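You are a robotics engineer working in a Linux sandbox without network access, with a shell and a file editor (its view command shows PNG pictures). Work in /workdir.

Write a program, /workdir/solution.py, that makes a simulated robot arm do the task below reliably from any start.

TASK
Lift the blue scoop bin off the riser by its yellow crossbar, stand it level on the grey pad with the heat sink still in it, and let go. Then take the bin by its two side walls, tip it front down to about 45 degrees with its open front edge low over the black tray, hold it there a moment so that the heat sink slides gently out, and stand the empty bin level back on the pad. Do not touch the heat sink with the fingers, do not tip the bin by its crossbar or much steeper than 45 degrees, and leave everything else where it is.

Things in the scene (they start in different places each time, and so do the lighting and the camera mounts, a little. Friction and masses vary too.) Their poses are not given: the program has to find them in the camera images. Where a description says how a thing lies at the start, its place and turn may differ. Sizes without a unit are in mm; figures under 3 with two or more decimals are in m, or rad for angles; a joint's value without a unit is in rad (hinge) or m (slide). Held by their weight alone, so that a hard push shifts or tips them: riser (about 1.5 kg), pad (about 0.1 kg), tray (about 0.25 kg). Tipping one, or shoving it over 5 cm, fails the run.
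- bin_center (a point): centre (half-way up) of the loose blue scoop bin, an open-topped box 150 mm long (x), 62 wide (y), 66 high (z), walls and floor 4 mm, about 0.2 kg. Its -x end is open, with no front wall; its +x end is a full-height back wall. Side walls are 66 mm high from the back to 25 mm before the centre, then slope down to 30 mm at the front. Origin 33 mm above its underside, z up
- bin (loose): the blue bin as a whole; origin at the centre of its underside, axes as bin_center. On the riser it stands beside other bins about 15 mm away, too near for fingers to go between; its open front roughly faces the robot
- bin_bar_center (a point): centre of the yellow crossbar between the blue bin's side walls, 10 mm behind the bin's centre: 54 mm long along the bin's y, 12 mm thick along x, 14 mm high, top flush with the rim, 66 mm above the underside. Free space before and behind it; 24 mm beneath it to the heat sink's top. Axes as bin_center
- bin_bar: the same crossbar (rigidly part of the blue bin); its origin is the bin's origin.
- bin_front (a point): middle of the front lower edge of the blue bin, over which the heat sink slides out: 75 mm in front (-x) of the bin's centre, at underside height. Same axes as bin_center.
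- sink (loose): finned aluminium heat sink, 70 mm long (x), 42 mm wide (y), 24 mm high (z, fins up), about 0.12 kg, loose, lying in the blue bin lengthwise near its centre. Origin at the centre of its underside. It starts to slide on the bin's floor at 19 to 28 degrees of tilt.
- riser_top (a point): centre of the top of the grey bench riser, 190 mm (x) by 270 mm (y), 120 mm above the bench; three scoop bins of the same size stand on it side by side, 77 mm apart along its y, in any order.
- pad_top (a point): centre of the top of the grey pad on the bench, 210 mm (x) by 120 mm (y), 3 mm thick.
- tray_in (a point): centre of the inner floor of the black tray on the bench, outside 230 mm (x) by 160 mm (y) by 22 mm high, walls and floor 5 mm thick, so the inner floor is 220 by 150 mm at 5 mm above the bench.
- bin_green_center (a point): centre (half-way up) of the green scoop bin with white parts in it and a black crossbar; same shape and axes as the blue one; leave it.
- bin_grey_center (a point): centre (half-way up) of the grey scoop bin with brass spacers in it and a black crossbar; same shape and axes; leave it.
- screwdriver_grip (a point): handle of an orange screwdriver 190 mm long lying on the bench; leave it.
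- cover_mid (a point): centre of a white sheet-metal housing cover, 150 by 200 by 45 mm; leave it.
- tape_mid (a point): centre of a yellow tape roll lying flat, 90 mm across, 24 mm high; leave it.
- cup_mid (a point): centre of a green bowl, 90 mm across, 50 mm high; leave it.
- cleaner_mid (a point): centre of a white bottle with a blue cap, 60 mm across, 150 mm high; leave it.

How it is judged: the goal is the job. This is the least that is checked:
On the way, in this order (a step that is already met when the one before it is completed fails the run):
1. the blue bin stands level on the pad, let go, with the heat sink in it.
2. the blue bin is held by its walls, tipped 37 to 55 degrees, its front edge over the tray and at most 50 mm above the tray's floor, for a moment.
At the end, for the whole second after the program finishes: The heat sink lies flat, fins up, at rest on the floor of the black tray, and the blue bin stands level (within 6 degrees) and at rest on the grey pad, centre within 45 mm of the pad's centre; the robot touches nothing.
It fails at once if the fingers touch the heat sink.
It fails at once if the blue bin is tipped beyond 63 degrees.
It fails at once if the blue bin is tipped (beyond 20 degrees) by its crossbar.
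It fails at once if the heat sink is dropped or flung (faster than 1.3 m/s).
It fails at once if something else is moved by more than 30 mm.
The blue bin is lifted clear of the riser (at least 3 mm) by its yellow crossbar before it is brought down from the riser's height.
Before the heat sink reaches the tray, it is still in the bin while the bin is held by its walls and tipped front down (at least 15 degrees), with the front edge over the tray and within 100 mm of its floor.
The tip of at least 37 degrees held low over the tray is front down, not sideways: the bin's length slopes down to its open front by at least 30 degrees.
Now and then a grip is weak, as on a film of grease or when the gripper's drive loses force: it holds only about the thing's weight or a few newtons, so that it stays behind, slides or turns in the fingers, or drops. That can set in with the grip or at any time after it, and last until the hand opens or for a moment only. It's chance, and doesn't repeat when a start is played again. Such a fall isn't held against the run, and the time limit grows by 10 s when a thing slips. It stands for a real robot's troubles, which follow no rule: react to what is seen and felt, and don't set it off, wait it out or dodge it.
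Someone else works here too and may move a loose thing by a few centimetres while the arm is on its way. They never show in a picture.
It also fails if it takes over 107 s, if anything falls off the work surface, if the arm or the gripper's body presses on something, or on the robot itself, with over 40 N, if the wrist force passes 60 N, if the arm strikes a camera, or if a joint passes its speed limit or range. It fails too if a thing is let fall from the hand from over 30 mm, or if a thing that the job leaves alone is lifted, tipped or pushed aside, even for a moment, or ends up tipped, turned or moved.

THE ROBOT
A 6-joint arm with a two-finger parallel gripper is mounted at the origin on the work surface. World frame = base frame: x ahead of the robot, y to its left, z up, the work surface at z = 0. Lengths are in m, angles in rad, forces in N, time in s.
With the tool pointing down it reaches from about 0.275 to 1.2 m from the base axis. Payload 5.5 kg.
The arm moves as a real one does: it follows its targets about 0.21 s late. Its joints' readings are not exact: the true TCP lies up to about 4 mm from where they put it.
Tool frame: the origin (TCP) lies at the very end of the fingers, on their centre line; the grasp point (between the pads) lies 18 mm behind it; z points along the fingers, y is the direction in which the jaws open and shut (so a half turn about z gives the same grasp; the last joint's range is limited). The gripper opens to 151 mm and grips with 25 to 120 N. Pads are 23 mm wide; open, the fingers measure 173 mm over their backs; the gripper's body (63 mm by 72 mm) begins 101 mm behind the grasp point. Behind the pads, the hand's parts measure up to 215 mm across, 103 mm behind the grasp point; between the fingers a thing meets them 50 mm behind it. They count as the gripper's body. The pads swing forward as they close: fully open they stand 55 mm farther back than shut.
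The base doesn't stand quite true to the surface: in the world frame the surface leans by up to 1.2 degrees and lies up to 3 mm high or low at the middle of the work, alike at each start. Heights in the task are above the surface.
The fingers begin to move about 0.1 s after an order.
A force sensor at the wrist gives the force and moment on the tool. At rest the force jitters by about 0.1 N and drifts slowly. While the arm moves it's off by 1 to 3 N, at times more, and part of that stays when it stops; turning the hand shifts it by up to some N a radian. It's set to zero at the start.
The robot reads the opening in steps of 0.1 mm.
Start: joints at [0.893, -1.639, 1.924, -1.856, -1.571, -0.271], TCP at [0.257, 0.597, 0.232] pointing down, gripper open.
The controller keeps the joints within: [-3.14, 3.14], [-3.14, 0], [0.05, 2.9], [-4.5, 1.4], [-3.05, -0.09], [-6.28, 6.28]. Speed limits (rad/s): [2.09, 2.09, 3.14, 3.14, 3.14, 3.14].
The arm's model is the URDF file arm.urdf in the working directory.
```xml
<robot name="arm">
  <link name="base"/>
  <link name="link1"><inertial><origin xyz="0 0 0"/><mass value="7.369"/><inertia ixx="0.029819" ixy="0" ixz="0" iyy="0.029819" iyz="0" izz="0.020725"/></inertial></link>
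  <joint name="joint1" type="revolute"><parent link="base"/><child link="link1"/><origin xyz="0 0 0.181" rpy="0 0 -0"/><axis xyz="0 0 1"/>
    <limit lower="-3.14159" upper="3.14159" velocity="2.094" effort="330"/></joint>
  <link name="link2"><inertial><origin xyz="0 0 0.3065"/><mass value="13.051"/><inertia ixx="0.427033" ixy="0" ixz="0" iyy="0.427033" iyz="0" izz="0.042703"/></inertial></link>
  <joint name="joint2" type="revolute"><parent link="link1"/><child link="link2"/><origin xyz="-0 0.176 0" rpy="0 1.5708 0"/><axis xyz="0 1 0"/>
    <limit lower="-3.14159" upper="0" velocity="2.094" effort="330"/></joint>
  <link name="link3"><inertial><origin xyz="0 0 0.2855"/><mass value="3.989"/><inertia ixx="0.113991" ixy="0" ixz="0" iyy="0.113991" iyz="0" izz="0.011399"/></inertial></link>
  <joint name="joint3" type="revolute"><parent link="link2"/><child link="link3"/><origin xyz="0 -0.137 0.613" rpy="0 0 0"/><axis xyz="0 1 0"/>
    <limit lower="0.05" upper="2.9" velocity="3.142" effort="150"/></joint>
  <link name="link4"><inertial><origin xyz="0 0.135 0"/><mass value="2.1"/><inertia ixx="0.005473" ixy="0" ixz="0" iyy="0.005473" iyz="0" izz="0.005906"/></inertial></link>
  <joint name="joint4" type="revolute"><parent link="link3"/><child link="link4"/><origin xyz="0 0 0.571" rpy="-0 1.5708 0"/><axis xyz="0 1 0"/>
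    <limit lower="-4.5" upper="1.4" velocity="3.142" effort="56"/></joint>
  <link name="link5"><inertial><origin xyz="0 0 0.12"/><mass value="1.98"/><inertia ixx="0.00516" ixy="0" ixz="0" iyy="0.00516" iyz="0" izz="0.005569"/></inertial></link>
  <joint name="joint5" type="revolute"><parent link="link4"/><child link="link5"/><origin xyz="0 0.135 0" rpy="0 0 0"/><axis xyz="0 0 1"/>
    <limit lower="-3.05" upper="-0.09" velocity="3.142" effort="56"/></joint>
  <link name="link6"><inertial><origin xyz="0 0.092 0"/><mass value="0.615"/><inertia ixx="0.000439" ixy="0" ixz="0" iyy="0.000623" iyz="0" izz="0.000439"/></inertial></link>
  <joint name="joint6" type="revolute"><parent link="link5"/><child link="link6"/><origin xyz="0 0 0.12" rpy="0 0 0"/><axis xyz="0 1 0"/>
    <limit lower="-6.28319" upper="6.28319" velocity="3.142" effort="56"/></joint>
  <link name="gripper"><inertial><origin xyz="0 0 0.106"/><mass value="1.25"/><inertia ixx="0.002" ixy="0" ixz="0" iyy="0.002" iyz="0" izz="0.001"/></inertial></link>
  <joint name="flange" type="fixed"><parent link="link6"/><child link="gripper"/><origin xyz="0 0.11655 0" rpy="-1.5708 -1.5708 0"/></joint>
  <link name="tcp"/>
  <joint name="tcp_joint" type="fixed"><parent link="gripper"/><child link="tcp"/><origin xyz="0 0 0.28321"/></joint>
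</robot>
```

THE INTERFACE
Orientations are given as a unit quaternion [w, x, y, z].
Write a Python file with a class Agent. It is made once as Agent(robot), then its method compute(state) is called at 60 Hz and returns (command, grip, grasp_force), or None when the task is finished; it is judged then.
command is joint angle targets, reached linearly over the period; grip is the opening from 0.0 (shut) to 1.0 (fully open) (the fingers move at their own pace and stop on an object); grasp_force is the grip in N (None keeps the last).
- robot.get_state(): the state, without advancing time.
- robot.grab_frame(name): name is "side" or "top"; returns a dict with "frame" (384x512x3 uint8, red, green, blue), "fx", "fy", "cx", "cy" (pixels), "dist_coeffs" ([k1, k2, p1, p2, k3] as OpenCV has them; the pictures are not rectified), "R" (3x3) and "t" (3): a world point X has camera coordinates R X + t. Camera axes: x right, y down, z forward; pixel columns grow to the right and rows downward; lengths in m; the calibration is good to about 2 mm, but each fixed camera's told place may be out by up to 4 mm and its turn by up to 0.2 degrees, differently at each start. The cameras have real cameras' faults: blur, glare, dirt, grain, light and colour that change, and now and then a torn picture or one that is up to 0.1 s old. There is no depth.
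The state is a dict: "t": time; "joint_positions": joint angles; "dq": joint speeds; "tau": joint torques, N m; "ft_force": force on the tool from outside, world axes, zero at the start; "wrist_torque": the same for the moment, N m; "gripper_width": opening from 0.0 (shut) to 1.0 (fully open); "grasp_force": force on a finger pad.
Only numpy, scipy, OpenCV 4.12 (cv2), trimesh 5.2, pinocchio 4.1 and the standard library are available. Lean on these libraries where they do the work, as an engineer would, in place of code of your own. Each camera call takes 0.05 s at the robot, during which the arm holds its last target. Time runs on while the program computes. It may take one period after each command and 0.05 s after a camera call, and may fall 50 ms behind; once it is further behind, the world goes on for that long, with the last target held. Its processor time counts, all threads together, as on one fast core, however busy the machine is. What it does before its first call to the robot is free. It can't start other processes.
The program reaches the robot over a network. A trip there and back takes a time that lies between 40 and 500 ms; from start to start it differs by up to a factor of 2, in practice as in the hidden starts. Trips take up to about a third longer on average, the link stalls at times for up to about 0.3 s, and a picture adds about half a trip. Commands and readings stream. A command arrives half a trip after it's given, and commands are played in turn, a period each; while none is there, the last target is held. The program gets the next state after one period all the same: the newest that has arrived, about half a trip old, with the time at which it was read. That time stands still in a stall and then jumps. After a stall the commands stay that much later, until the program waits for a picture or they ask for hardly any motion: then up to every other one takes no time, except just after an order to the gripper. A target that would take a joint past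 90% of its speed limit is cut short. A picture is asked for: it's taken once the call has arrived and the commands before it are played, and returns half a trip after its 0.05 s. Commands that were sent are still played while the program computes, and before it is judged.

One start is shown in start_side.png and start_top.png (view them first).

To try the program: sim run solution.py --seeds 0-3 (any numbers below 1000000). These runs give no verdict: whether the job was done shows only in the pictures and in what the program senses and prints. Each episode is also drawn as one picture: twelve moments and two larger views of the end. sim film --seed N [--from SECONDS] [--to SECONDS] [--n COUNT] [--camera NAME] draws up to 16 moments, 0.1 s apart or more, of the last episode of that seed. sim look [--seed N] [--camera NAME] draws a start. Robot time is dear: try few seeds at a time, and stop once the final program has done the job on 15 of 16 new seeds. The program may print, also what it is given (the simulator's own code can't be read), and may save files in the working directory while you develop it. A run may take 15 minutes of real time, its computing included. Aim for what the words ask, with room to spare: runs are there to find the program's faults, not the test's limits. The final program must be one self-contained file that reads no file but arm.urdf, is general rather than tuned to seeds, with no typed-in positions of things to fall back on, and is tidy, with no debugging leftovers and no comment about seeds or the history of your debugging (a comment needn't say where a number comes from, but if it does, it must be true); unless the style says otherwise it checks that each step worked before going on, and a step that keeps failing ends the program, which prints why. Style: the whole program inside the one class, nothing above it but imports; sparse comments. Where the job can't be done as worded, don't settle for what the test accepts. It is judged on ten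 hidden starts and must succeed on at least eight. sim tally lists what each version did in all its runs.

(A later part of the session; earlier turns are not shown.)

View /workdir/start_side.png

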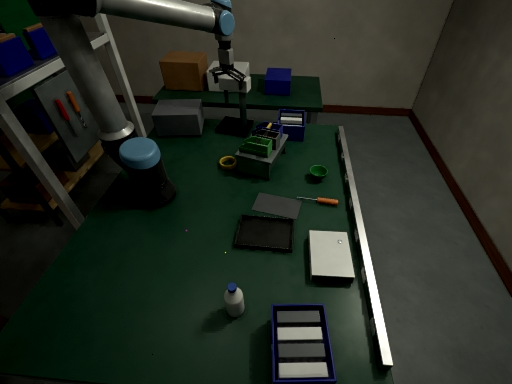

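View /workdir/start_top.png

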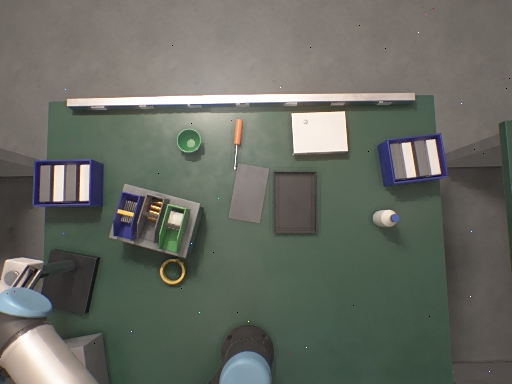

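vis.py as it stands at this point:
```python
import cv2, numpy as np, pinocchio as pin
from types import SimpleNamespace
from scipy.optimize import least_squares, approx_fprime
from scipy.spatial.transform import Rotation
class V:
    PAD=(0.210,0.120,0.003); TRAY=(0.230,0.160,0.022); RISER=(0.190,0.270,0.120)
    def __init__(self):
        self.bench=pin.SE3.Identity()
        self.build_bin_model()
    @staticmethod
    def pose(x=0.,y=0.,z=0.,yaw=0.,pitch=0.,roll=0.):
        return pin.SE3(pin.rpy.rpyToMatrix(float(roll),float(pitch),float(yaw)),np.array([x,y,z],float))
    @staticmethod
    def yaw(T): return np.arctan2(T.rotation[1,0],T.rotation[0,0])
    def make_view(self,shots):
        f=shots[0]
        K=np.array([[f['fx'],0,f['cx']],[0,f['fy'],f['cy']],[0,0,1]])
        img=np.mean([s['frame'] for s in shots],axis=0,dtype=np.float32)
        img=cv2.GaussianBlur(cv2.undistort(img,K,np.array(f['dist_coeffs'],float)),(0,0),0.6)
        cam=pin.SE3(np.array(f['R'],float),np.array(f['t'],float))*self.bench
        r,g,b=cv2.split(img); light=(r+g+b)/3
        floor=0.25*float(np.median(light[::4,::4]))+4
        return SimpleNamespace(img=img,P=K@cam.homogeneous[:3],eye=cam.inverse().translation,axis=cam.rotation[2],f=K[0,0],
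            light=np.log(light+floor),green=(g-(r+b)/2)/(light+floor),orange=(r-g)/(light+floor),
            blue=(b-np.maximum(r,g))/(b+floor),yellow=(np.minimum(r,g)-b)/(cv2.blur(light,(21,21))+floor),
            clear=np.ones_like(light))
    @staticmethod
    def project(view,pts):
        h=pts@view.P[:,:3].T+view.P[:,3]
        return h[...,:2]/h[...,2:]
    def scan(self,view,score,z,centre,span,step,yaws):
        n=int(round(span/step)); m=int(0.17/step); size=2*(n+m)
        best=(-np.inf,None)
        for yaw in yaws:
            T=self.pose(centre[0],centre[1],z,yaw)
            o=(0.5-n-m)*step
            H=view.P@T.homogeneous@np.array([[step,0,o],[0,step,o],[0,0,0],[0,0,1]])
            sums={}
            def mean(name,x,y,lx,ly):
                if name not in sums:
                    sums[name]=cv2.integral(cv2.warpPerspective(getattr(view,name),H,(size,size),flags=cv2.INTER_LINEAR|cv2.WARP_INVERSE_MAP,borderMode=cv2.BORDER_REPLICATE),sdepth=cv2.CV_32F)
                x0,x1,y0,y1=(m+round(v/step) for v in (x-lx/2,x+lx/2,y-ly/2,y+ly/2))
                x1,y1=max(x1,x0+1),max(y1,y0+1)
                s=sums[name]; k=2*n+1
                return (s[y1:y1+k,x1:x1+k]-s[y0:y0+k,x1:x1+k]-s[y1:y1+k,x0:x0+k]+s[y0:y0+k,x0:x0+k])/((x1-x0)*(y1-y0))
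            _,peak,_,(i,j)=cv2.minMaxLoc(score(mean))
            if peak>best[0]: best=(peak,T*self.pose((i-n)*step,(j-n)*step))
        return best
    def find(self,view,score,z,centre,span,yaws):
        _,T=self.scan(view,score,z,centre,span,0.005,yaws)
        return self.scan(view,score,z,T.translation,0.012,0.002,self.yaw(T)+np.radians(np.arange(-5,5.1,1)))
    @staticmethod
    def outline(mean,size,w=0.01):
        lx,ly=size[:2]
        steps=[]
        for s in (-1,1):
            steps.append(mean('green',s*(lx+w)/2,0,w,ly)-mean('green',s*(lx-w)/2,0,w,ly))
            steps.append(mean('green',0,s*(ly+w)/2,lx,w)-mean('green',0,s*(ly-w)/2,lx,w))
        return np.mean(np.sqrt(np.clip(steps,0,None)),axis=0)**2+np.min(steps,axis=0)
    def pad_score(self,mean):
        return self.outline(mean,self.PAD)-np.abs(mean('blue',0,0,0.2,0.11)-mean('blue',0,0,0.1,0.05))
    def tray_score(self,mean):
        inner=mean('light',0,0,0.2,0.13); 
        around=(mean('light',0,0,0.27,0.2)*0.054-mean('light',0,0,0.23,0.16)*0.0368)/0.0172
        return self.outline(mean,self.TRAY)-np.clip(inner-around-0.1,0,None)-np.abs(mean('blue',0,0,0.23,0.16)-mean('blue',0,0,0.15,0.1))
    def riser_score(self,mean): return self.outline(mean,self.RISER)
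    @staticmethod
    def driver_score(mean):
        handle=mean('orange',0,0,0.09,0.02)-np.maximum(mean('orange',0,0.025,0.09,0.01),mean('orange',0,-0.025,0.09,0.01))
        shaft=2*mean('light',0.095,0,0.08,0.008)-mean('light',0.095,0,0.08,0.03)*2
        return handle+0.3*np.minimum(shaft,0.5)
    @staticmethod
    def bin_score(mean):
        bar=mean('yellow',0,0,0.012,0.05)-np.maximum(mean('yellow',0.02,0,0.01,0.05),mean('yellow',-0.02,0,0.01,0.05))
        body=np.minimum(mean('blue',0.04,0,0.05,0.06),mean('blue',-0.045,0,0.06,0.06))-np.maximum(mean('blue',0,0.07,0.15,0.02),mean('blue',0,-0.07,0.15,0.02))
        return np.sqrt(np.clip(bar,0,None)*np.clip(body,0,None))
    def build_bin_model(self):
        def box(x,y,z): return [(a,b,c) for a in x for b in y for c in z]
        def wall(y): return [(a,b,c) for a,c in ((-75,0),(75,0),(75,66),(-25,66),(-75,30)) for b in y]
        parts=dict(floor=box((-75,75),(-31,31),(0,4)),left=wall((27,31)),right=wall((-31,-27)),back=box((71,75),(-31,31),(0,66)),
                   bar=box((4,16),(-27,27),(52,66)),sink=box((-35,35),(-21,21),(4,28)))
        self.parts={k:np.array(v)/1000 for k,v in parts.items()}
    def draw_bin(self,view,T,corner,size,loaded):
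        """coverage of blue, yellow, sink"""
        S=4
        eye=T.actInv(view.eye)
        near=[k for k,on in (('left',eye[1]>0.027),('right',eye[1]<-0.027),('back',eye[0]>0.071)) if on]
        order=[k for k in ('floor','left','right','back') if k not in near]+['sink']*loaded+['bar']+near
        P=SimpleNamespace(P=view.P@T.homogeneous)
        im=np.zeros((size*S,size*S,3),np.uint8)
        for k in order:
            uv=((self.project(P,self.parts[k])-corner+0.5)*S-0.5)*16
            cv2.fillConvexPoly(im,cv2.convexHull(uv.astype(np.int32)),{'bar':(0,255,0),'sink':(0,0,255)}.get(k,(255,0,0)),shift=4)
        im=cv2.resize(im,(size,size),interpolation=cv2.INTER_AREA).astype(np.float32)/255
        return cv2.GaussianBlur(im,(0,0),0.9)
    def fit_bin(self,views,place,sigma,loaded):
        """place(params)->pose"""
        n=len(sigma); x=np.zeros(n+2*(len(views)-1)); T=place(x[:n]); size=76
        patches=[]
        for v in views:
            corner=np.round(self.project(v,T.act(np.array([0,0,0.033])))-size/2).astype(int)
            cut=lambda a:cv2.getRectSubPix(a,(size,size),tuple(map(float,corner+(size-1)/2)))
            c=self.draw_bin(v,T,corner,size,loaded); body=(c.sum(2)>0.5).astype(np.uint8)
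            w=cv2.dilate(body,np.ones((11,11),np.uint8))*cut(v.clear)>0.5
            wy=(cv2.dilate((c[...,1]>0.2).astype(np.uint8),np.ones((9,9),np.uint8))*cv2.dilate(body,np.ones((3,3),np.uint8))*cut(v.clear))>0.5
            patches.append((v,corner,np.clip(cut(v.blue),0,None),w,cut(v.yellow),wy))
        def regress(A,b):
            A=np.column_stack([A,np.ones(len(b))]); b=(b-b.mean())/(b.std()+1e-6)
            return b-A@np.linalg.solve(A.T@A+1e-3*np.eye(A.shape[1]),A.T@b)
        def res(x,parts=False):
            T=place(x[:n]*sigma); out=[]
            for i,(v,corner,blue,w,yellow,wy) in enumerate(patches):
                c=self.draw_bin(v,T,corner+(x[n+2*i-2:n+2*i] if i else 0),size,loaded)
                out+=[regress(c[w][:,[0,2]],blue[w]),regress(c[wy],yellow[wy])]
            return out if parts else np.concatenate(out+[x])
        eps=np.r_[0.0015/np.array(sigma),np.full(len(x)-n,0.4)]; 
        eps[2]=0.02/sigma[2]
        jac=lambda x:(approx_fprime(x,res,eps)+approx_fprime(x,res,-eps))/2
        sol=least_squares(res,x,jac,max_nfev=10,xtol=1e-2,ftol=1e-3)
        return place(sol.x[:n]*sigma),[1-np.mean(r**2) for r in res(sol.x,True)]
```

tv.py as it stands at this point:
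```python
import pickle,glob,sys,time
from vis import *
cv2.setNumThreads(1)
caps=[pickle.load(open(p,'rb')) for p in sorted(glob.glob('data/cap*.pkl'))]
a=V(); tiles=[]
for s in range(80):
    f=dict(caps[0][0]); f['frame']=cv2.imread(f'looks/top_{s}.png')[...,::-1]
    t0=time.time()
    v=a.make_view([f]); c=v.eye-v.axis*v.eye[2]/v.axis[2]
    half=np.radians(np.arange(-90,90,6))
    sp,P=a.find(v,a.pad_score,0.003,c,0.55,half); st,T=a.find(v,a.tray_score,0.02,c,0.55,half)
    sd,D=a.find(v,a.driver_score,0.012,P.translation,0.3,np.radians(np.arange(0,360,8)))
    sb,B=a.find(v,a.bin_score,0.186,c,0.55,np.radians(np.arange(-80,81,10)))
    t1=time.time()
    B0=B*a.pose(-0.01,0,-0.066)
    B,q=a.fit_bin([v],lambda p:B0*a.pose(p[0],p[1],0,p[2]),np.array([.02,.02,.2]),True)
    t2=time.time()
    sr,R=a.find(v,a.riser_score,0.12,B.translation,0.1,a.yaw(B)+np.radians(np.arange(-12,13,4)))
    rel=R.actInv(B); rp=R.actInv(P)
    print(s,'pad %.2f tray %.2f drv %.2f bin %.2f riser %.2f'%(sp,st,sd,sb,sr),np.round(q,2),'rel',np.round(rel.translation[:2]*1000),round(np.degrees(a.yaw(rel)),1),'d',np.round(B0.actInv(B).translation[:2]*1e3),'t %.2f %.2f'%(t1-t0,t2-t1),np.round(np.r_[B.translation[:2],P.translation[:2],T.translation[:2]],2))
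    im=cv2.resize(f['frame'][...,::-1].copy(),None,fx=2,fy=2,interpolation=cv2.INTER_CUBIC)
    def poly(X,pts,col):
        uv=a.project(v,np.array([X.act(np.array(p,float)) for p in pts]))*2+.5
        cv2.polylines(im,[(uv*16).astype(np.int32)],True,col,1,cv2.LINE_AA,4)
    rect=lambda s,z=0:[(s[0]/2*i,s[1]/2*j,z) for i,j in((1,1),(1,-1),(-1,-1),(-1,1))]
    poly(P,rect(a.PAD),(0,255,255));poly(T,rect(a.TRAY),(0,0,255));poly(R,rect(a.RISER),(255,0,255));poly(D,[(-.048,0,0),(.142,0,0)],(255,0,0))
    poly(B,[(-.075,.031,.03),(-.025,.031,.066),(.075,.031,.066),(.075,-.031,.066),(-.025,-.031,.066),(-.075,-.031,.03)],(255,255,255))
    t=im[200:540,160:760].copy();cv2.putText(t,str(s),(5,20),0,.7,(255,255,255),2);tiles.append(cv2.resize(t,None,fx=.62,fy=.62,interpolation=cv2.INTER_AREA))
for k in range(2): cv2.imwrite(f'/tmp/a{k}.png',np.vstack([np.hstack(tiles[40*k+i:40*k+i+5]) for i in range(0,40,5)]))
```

```bash
cd /workdir; python - <<'E'
s=open('vis.py').read()
s=s.replace("""        return SimpleNamespace(img=img,""","""        soft=cv2.GaussianBlur(img,(0,0),1.5)
        busy=np.abs(soft-cv2.GaussianBlur(soft,(0,0),3)).mean(2)/(soft.mean(2)+floor)
        return SimpleNamespace(busy=busy,img=img,""")
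s=s.replace("yellow=(np.minimum(r,g)-b)/(cv2.blur(light,(21,21))+floor)","yellow=np.maximum((np.minimum(r,g)-b)/(cv2.blur(light,(21,21))+floor),-0.05)")
i=s.index("    @staticmethod\n    def outline");j=s.index("    def build_bin_model")
s=s[:i]+'''    @staticmethod
    def outline(mean,size,w=0.01):
        lx,ly=size[:2]
        steps=[]
        for s in (-1,1):
            steps.append(mean('green',s*(lx+w)/2,0,w,ly)-mean('green',s*(lx-w)/2,0,w,ly))
            steps.append(mean('green',0,s*(ly+w)/2,lx,w)-mean('green',0,s*(ly-w)/2,lx,w))
        return np.mean(np.sqrt(np.clip(steps,0,None)),axis=0)**2
    def pad_score(self,mean):
        return self.outline(mean,self.PAD)-2*mean('busy',0,0,0.17,0.08)
    def tray_score(self,mean):
        glow=mean('light',0,0,0.2,0.13)-mean('light',0,0,0.3,0.23)
        return self.outline(mean,self.TRAY)-2*mean('busy',0,0,0.18,0.11)-np.clip(glow-0.05,0,None)
    def riser_score(self,mean):
        slots=np.min([mean('busy',0,y,0.12,0.05) for y in (-0.077,0,0.077)],axis=0)
        return self.outline(mean,self.RISER)+3*slots
    @staticmethod
    def ridge(mean,name,x,length,width,gap):
        return mean(name,x,0,length,width)-np.maximum(mean(name,x,gap,length,width),mean(name,x,-gap,length,width))
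    def handle_score(self,mean):
        return np.minimum(*(self.ridge(mean,'orange',x,0.045,0.015,0.028) for x in (-0.025,0.025)))
    def driver_score(self,mean):
        return self.handle_score(mean)+np.minimum(*(self.ridge(mean,'light',x,0.04,0.006,0.012) for x in (0.075,0.115)))
    @staticmethod
    def bin_score(mean):
        bar=np.minimum(*(mean('yellow',0,y,0.012,0.025) for y in (-0.012,0.012)))-np.maximum(mean('yellow',0.02,0,0.01,0.05),mean('yellow',-0.02,0,0.01,0.05))
        body=np.minimum(mean('blue',0.04,0,0.05,0.06),mean('blue',-0.045,0,0.06,0.06))-(mean('blue',0,0.07,0.15,0.02)+mean('blue',0,-0.07,0.15,0.02))/2
        return np.sqrt(np.clip(bar,0,None)*np.clip(body,0,None))
'''+s[j:]
open('vis.py','w').write(s)
s=open('tv.py').read()
s=s.replace("sd,D=a.find(v,a.driver_score,0.012,P.translation,0.3,np.radians(np.arange(0,360,8)))","_,D=a.scan(v,a.handle_score,0.012,P.translation,0.35,0.005,np.radians(np.arange(-90,90,10)));sd,D=a.scan(v,a.driver_score,0.012,D.translation,0.012,0.002,a.yaw(D)+np.radians(np.r_[-12:13:2,168:193:2]))")
s=s.replace("sr,R=a.find(v,a.riser_score,0.12,B.translation,0.1,a.yaw(B)+np.radians(np.arange(-12,13,4)))","sr,R=max((a.scan(v,a.riser_score,0.12,B.act(np.array([0,y,0.])),0.016,0.004,a.yaw(B)+np.radians([-3,0,3])) for y in (-.077,0,.077)),key=lambda r:r[0])")
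open('tv.py','w').write(s)
E
OMP_NUM_THREADS=1 python tv.py | cut -c1-110
```

View /tmp/a0.png

View /tmp/a1.png

```text
0 pad 0.07 tray 0.05 drv 0.66 bin 0.43 riser 0.19 [0.68 0.9 ] rel [-4. 81.] -3.0 d [0. 3.] t 0.26 0.03 [ 0.54 
1 pad 0.07 tray 0.05 drv 0.71 bin 0.45 riser 0.25 [0.75 0.86] rel [-8.  8.] 0.0 d [1. 6.] t 0.28 0.03 [ 0.45  
2 pad 0.08 tray 0.06 drv 1.07 bin 0.44 riser 0.29 [0.63 0.85] rel [ 0. 85.] -3.0 d [2. 6.] t 0.29 0.03 [ 0.6  
3 pad 0.08 tray 0.07 drv 0.79 bin 0.45 riser 0.27 [0.72 0.89] rel [-12. -81.] -3.0 d [1. 2.] t 0.29 0.02 [ 0.5
4 pad 0.08 tray 0.06 drv 0.81 bin 0.52 riser 0.23 [0.62 0.86] rel [4. 4.] 0.0 d [2. 6.] t 0.29 0.03 [ 0.55  0.
5 pad 0.05 tray 0.06 drv 0.66 bin 0.30 riser 0.25 [0.74 0.84] rel [-8. 85.] -3.0 d [1. 5.] t 0.29 0.02 [ 0.57 
6 pad 0.07 tray 0.04 drv 0.86 bin 0.48 riser 0.27 [0.74 0.89] rel [ 4. 81.] 0.0 d [2. 6.] t 0.26 0.03 [ 0.54  
7 pad 0.08 tray 0.07 drv 0.59 bin 0.51 riser 0.29 [0.8  0.91] rel [-16. -89.] 0.0 d [3. 3.] t 0.28 0.02 [ 0.53
8 pad 0.10 tray 0.06 drv 0.81 bin 0.52 riser 0.29 [0.81 0.91] rel [-8. 85.] 0.0 d [1. 4.] t 0.28 0.03 [ 0.59  
9 pad 0.06 tray 0.04 drv 0.47 bin 0.31 riser 0.25 [0.73 0.79] rel [4. 0.] 0.0 d [2. 4.] t 0.27 0.03 [ 0.63  0.
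10 pad 0.08 tray 0.06 drv 0.74 bin 0.48 riser 0.26 [0.73 0.89] rel [-12.  81.] 3.0 d [1. 5.] t 0.28 0.03 [ 0.6
11 pad 0.03 tray 0.01 drv 0.40 bin 0.19 riser 0.10 [0.72 0.88] rel [-16. -16.] -3.0 d [1. 3.] t 0.26 0.02 [ 0.
12 pad 0.09 tray 0.06 drv 0.83 bin 0.49 riser 0.26 [0.61 0.88] rel [-4.  4.] 0.0 d [2. 3.] t 0.25 0.02 [ 0.64 
13 pad 0.05 tray 0.05 drv 0.89 bin 0.41 riser 0.26 [0.67 0.85] rel [ 12. -61.] -3.0 d [1. 2.] t 0.24 0.02 [ 0.
14 pad 0.07 tray 0.05 drv 0.62 bin 0.44 riser 0.22 [0.73 0.88] rel [-0. 85.] 0.0 d [1. 3.] t 0.23 0.03 [ 0.6  
15 pad 0.08 tray 0.05 drv 0.81 bin 0.55 riser 0.29 [0.75 0.9 ] rel [-4. 81.] -3.0 d [2. 5.] t 0.24 0.03 [ 0.52
16 pad 0.08 tray 0.02 drv 0.64 bin 0.55 riser 0.30 [0.69 0.86] rel [  0. -61.] 3.0 d [0. 4.] t 0.25 0.03 [ 0.4
17 pad 0.08 tray 0.05 drv 0.74 bin 0.43 riser 0.34 [0.81 0.86] rel [-12. -77.] 0.0 d [2. 3.] t 0.27 0.02 [ 0.5
18 pad 0.08 tray 0.06 drv 0.60 bin 0.32 riser 0.21 [0.73 0.88] rel [  4. -73.] 0.0 d [1. 3.] t 0.26 0.02 [ 0.5
19 pad 0.08 tray 0.04 drv 0.93 bin 0.51 riser 0.29 [0.79 0.8 ] rel [-8.  4.] 0.0 d [0. 6.] t 0.26 0.03 [ 0.54 
20 pad 0.09 tray 0.06 drv 0.85 bin 0.44 riser 0.25 [0.83 0.88] rel [ 4. 85.] 0.0 d [-0.  6.] t 0.28 0.03 [ 0.4
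21 pad 0.07 tray 0.07 drv 0.45 bin 0.44 riser 0.32 [0.8 0.9] rel [-16. -89.] -3.0 d [2. 2.] t 0.25 0.02 [ 0.61
22 pad 0.06 tray 0.05 drv 0.74 bin 0.54 riser 0.32 [0.69 0.89] rel [-12.  89.] -3.0 d [1. 6.] t 0.24 0.03 [ 0.
23 pad 0.08 tray 0.07 drv 0.56 bin 0.46 riser 0.25 [0.7  0.91] rel [-12. -73.] 0.0 d [2. 1.] t 0.25 0.01 [ 0.5
24 pad 0.09 tray 0.08 drv 1.04 bin 0.50 riser 0.33 [0.62 0.95] rel [-16.  -4.] -3.0 d [1. 4.] t 0.29 0.02 [ 0.
25 pad 0.07 tray 0.05 drv 0.76 bin 0.48 riser 0.25 [0.72 0.86] rel [-12.  77.] 0.0 d [0. 3.] t 0.29 0.02 [ 0.4
26 pad 0.07 tray 0.05 drv 0.62 bin 0.42 riser 0.23 [0.89 0.91] rel [  4. -73.] 0.0 d [2. 1.] t 0.31 0.03 [ 0.5
27 pad 0.09 tray 0.08 drv 0.73 bin 0.56 riser 0.27 [0.82 0.9 ] rel [8. 4.] 0.0 d [2. 4.] t 0.29 0.02 [ 0.5   0
28 pad 0.08 tray 0.05 drv 0.95 bin 0.44 riser 0.22 [0.82 0.91] rel [  4. -93.] 0.0 d [-0.  1.] t 0.28 0.02 [ 0
29 pad 0.09 tray 0.06 drv 0.93 bin 0.48 riser 0.35 [0.69 0.92] rel [  8. -73.] 0.0 d [0. 3.] t 0.27 0.03 [ 0.5
30 pad 0.08 tray 0.05 drv 1.00 bin 0.55 riser 0.28 [0.78 0.93] rel [-16. -16.] 3.0 d [1. 2.] t 0.25 0.02 [ 0.5
31 pad 0.06 tray 0.05 drv 0.72 bin 0.39 riser 0.19 [0.83 0.85] rel [-20. -81.] -3.0 d [0. 3.] t 0.25 0.02 [ 0.
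32 pad 0.07 tray 0.05 drv 0.71 bin 0.40 riser 0.27 [0.72 0.93] rel [ 4. 81.] 0.0 d [2. 5.] t 0.25 0.02 [ 0.61 
33 pad 0.06 tray 0.06 drv 0.66 bin 0.56 riser 0.22 [0.78 0.92] rel [-16.   8.] -3.0 d [1. 2.] t 0.23 0.02 [ 0.
34 pad 0.08 tray 0.06 drv 0.68 bin 0.58 riser 0.28 [0.63 0.91] rel [-4. 73.] -3.0 d [0. 6.] t 0.23 0.03 [ 0.46
35 pad 0.06 tray 0.04 drv 0.73 bin 0.51 riser 0.16 [0.77 0.93] rel [-12.  77.] 3.0 d [0. 2.] t 0.24 0.02 [ 0.6
36 pad 0.07 tray 0.05 drv 0.48 bin 0.43 riser 0.27 [0.84 0.94] rel [  0. -77.] 0.0 d [-1.  0.] t 0.23 0.02 [ 0
37 pad 0.08 tray 0.05 drv 0.38 bin 0.15 riser 0.26 [0.41 0.36] rel [ 4. 81.] -3.0 d [2. 7.] t 0.24 0.03 [ 0.46
38 pad 0.10 tray 0.07 drv 0.55 bin 0.62 riser 0.29 [0.86 0.91] rel [-16. -16.] 3.0 d [1. 4.] t 0.25 0.03 [ 0.5
39 pad 0.06 tray 0.04 drv 0.83 bin 0.45 riser 0.24 [0.76 0.9 ] rel [-20.  61.] 3.0 d [-1.  3.] t 0.26 0.03 [ 0
40 pad 0.07 tray 0.06 drv 0.74 bin 0.49 riser 0.29 [0.64 0.88] rel [-4. 77.] -3.0 d [1. 4.] t 0.24 0.03 [ 0.59
41 pad 0.05 tray 0.02 drv 0.46 bin 0.38 riser 0.18 [0.78 0.94] rel [ -0. -73.] 0.0 d [-0.  0.] t 0.24 0.02 [ 0
42 pad 0.07 tray 0.04 drv 0.65 bin 0.46 riser 0.23 [0.83 0.92] rel [-16.  -8.] -3.0 d [1. 4.] t 0.24 0.02 [ 0.
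43 pad 0.08 tray 0.06 drv 0.78 bin 0.50 riser 0.24 [0.65 0.89] rel [-16.  -8.] -3.0 d [2. 2.] t 0.26 0.02 [ 0.
44 pad 0.08 tray 0.06 drv 0.85 bin 0.43 riser 0.29 [0.6  0.87] rel [-20. -85.] -3.0 d [1. 4.] t 0.24 0.03 [ 0.
45 pad 0.08 tray 0.05 drv 0.66 bin 0.44 riser 0.23 [0.63 0.86] rel [-8.  4.] -3.0 d [1. 3.] t 0.25 0.02 [ 0.57
46 pad 0.09 tray 0.07 drv 0.84 bin 0.55 riser 0.26 [0.79 0.92] rel [ -8. -81.] -3.0 d [1. 3.] t 0.25 0.03 [ 0.
47 pad 0.08 tray 0.05 drv 0.87 bin 0.49 riser 0.30 [0.57 0.85] rel [8. 8.] 0.0 d [1. 5.] t 0.25 0.02 [ 0.59  0
48 pad 0.09 tray 0.07 drv 0.82 bin 0.49 riser 0.25 [0.53 0.91] rel [-16.   0.] -3.0 d [4. 4.] t 0.28 0.03 [ 0.
49 pad 0.07 tray 0.07 drv 0.89 bin 0.53 riser 0.29 [0.7  0.91] rel [ 0. 77.] -3.0 d [1. 1.] t 0.26 0.02 [ 0.49
50 pad 0.09 tray 0.06 drv 1.01 bin 0.52 riser 0.26 [0.88 0.93] rel [ -4. -61.] -0.0 d [0. 2.] t 0.23 0.02 [ 0.
51 pad 0.08 tray 0.06 drv 0.81 bin 0.52 riser 0.21 [0.45 0.88] rel [ -8. -69.] 0.0 d [2. 3.] t 0.23 0.02 [ 0.5
52 pad 0.10 tray 0.04 drv 0.90 bin 0.66 riser 0.31 [0.69 0.89] rel [ 0. -4.] -3.0 d [2. 7.] t 0.25 0.03 [ 0.47
53 pad 0.08 tray 0.03 drv 0.88 bin 0.53 riser 0.27 [0.78 0.9 ] rel [ -4. -69.] 3.0 d [2. 5.] t 0.24 0.03 [ 0.6
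54 pad 0.07 tray 0.06 drv 0.69 bin 0.36 riser 0.20 [0.63 0.88] rel [-12.  61.] 0.0 d [-1.  4.] t 0.25 0.02 [ 0
55 pad 0.08 tray 0.06 drv 0.78 bin 0.40 riser 0.23 [0.78 0.84] rel [-16. -77.] 0.0 d [3. 2.] t 0.26 0.03 [ 0.6
56 pad 0.08 tray 0.04 drv 0.47 bin 0.25 riser 0.23 [0.66 0.8 ] rel [-4. 81.] -3.0 d [2. 8.] t 0.27 0.03 [ 0.55
57 pad 0.07 tray 0.05 drv 0.80 bin 0.49 riser 0.20 [0.75 0.93] rel [-16.  -0.] -3.0 d [0. 4.] t 0.27 0.02 [ 0.
58 pad 0.06 tray 0.04 drv 0.57 bin 0.49 riser 0.20 [0.68 0.9 ] rel [-4. 81.] -0.0 d [1. 2.] t 0.27 0.02 [ 0.56
59 pad 0.07 tray 0.05 drv 0.66 bin 0.45 riser 0.26 [0.78 0.85] rel [-16.  73.] 0.0 d [2. 5.] t 0.26 0.03 [ 0.5
60 pad 0.07 tray 0.03 drv 0.65 bin 0.44 riser 0.26 [0.87 0.9 ] rel [ -4. -73.] 0.0 d [1. 0.] t 0.26 0.02 [ 0.4
61 pad 0.06 tray 0.06 drv 0.62 bin 0.52 riser 0.22 [0.88 0.89] rel [-16.  73.] 0.0 d [1. 3.] t 0.26 0.02 [ 0.4
62 pad 0.07 tray 0.06 drv 0.80 bin 0.48 riser 0.24 [0.79 0.84] rel [4. 4.] 3.0 d [2. 5.] t 0.28 0.03 [ 0.59  0
63 pad 0.09 tray 0.07 drv 0.63 bin 0.59 riser 0.35 [0.68 0.9 ] rel [ 0. 81.] -3.0 d [-1.  3.] t 0.31 0.03 [ 0.
64 pad 0.07 tray 0.04 drv 0.57 bin 0.36 riser 0.20 [0.72 0.92] rel [  4. -73.] 0.0 d [3. 1.] t 0.31 0.02 [ 0.6
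65 pad 0.07 tray 0.06 drv 1.07 bin 0.50 riser 0.31 [0.86 0.92] rel [-16. -77.] 0.0 d [ 2. -0.] t 0.33 0.02 [ 0
66 pad 0.08 tray 0.06 drv 0.72 bin 0.51 riser 0.24 [0.86 0.92] rel [-4. 85.] 0.0 d [-0.  3.] t 0.31 0.03 [ 0.5
67 pad 0.08 tray 0.06 drv 0.86 bin 0.47 riser 0.25 [0.73 0.94] rel [-12.  85.] -3.0 d [-1.  5.] t 0.29 0.04 [ 
68 pad 0.08 tray 0.03 drv 0.73 bin 0.47 riser 0.26 [0.65 0.86] rel [ 8. 81.] -0.0 d [1. 5.] t 0.29 0.03 [ 0.51
69 pad 0.07 tray 0.06 drv 0.79 bin 0.47 riser 0.34 [0.73 0.89] rel [  4. -73.] 0.0 d [0. 1.] t 0.26 0.03 [ 0.4
70 pad 0.08 tray 0.05 drv 0.79 bin 0.45 riser 0.24 [0.93 0.9 ] rel [-12. -61.] 0.0 d [1. 3.] t 0.25 0.02 [ 0.6
71 pad 0.09 tray 0.07 drv 1.03 bin 0.38 riser 0.31 [0.65 0.84] rel [ 0. 85.] -3.0 d [1. 7.] t 0.24 0.02 [ 0.6 
72 pad 0.03 tray 0.02 drv 0.65 bin 0.22 riser 0.13 [0.64 0.81] rel [ 4. 81.] 0.0 d [1. 4.] t 0.26 0.03 [ 0.43 
73 pad 0.09 tray 0.05 drv 0.87 bin 0.49 riser 0.30 [0.89 0.93] rel [-12. -93.] 3.0 d [1. 2.] t 0.27 0.02 [ 0.5
74 pad 0.07 tray 0.05 drv 0.25 bin 0.53 riser 0.32 [0.79 0.81] rel [-12.   8.] -3.0 d [-0.  3.] t 0.25 0.03 [ 
75 pad 0.05 tray 0.05 drv 0.61 bin 0.55 riser 0.22 [0.74 0.91] rel [ 8. 81.] 0.0 d [0. 3.] t 0.24 0.02 [ 0.4  
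76 pad 0.03 tray 0.01 drv 0.51 bin 0.32 riser 0.16 [0.72 0.9 ] rel [-16. -16.] -3.0 d [1. 4.] t 0.26 0.02 [ 0.
77 pad 0.09 tray 0.07 drv 0.73 bin 0.42 riser 0.33 [0.73 0.86] rel [-12. -77.] -3.0 d [1. 1.] t 0.27 0.02 [ 0.
78 pad 0.08 tray 0.06 drv 0.64 bin 0.29 riser 0.26 [0.83 0.86] rel [-16.   4.] -3.0 d [3. 5.] t 0.29 0.03 [ 0.
79 pad 0.09 tray 0.06 drv 0.75 bin 0.57 riser 0.31 [0.73 0.94] rel [-12.  -0.] -3.0 d [2. 2.] t 0.30 0.03 [ 0.
```

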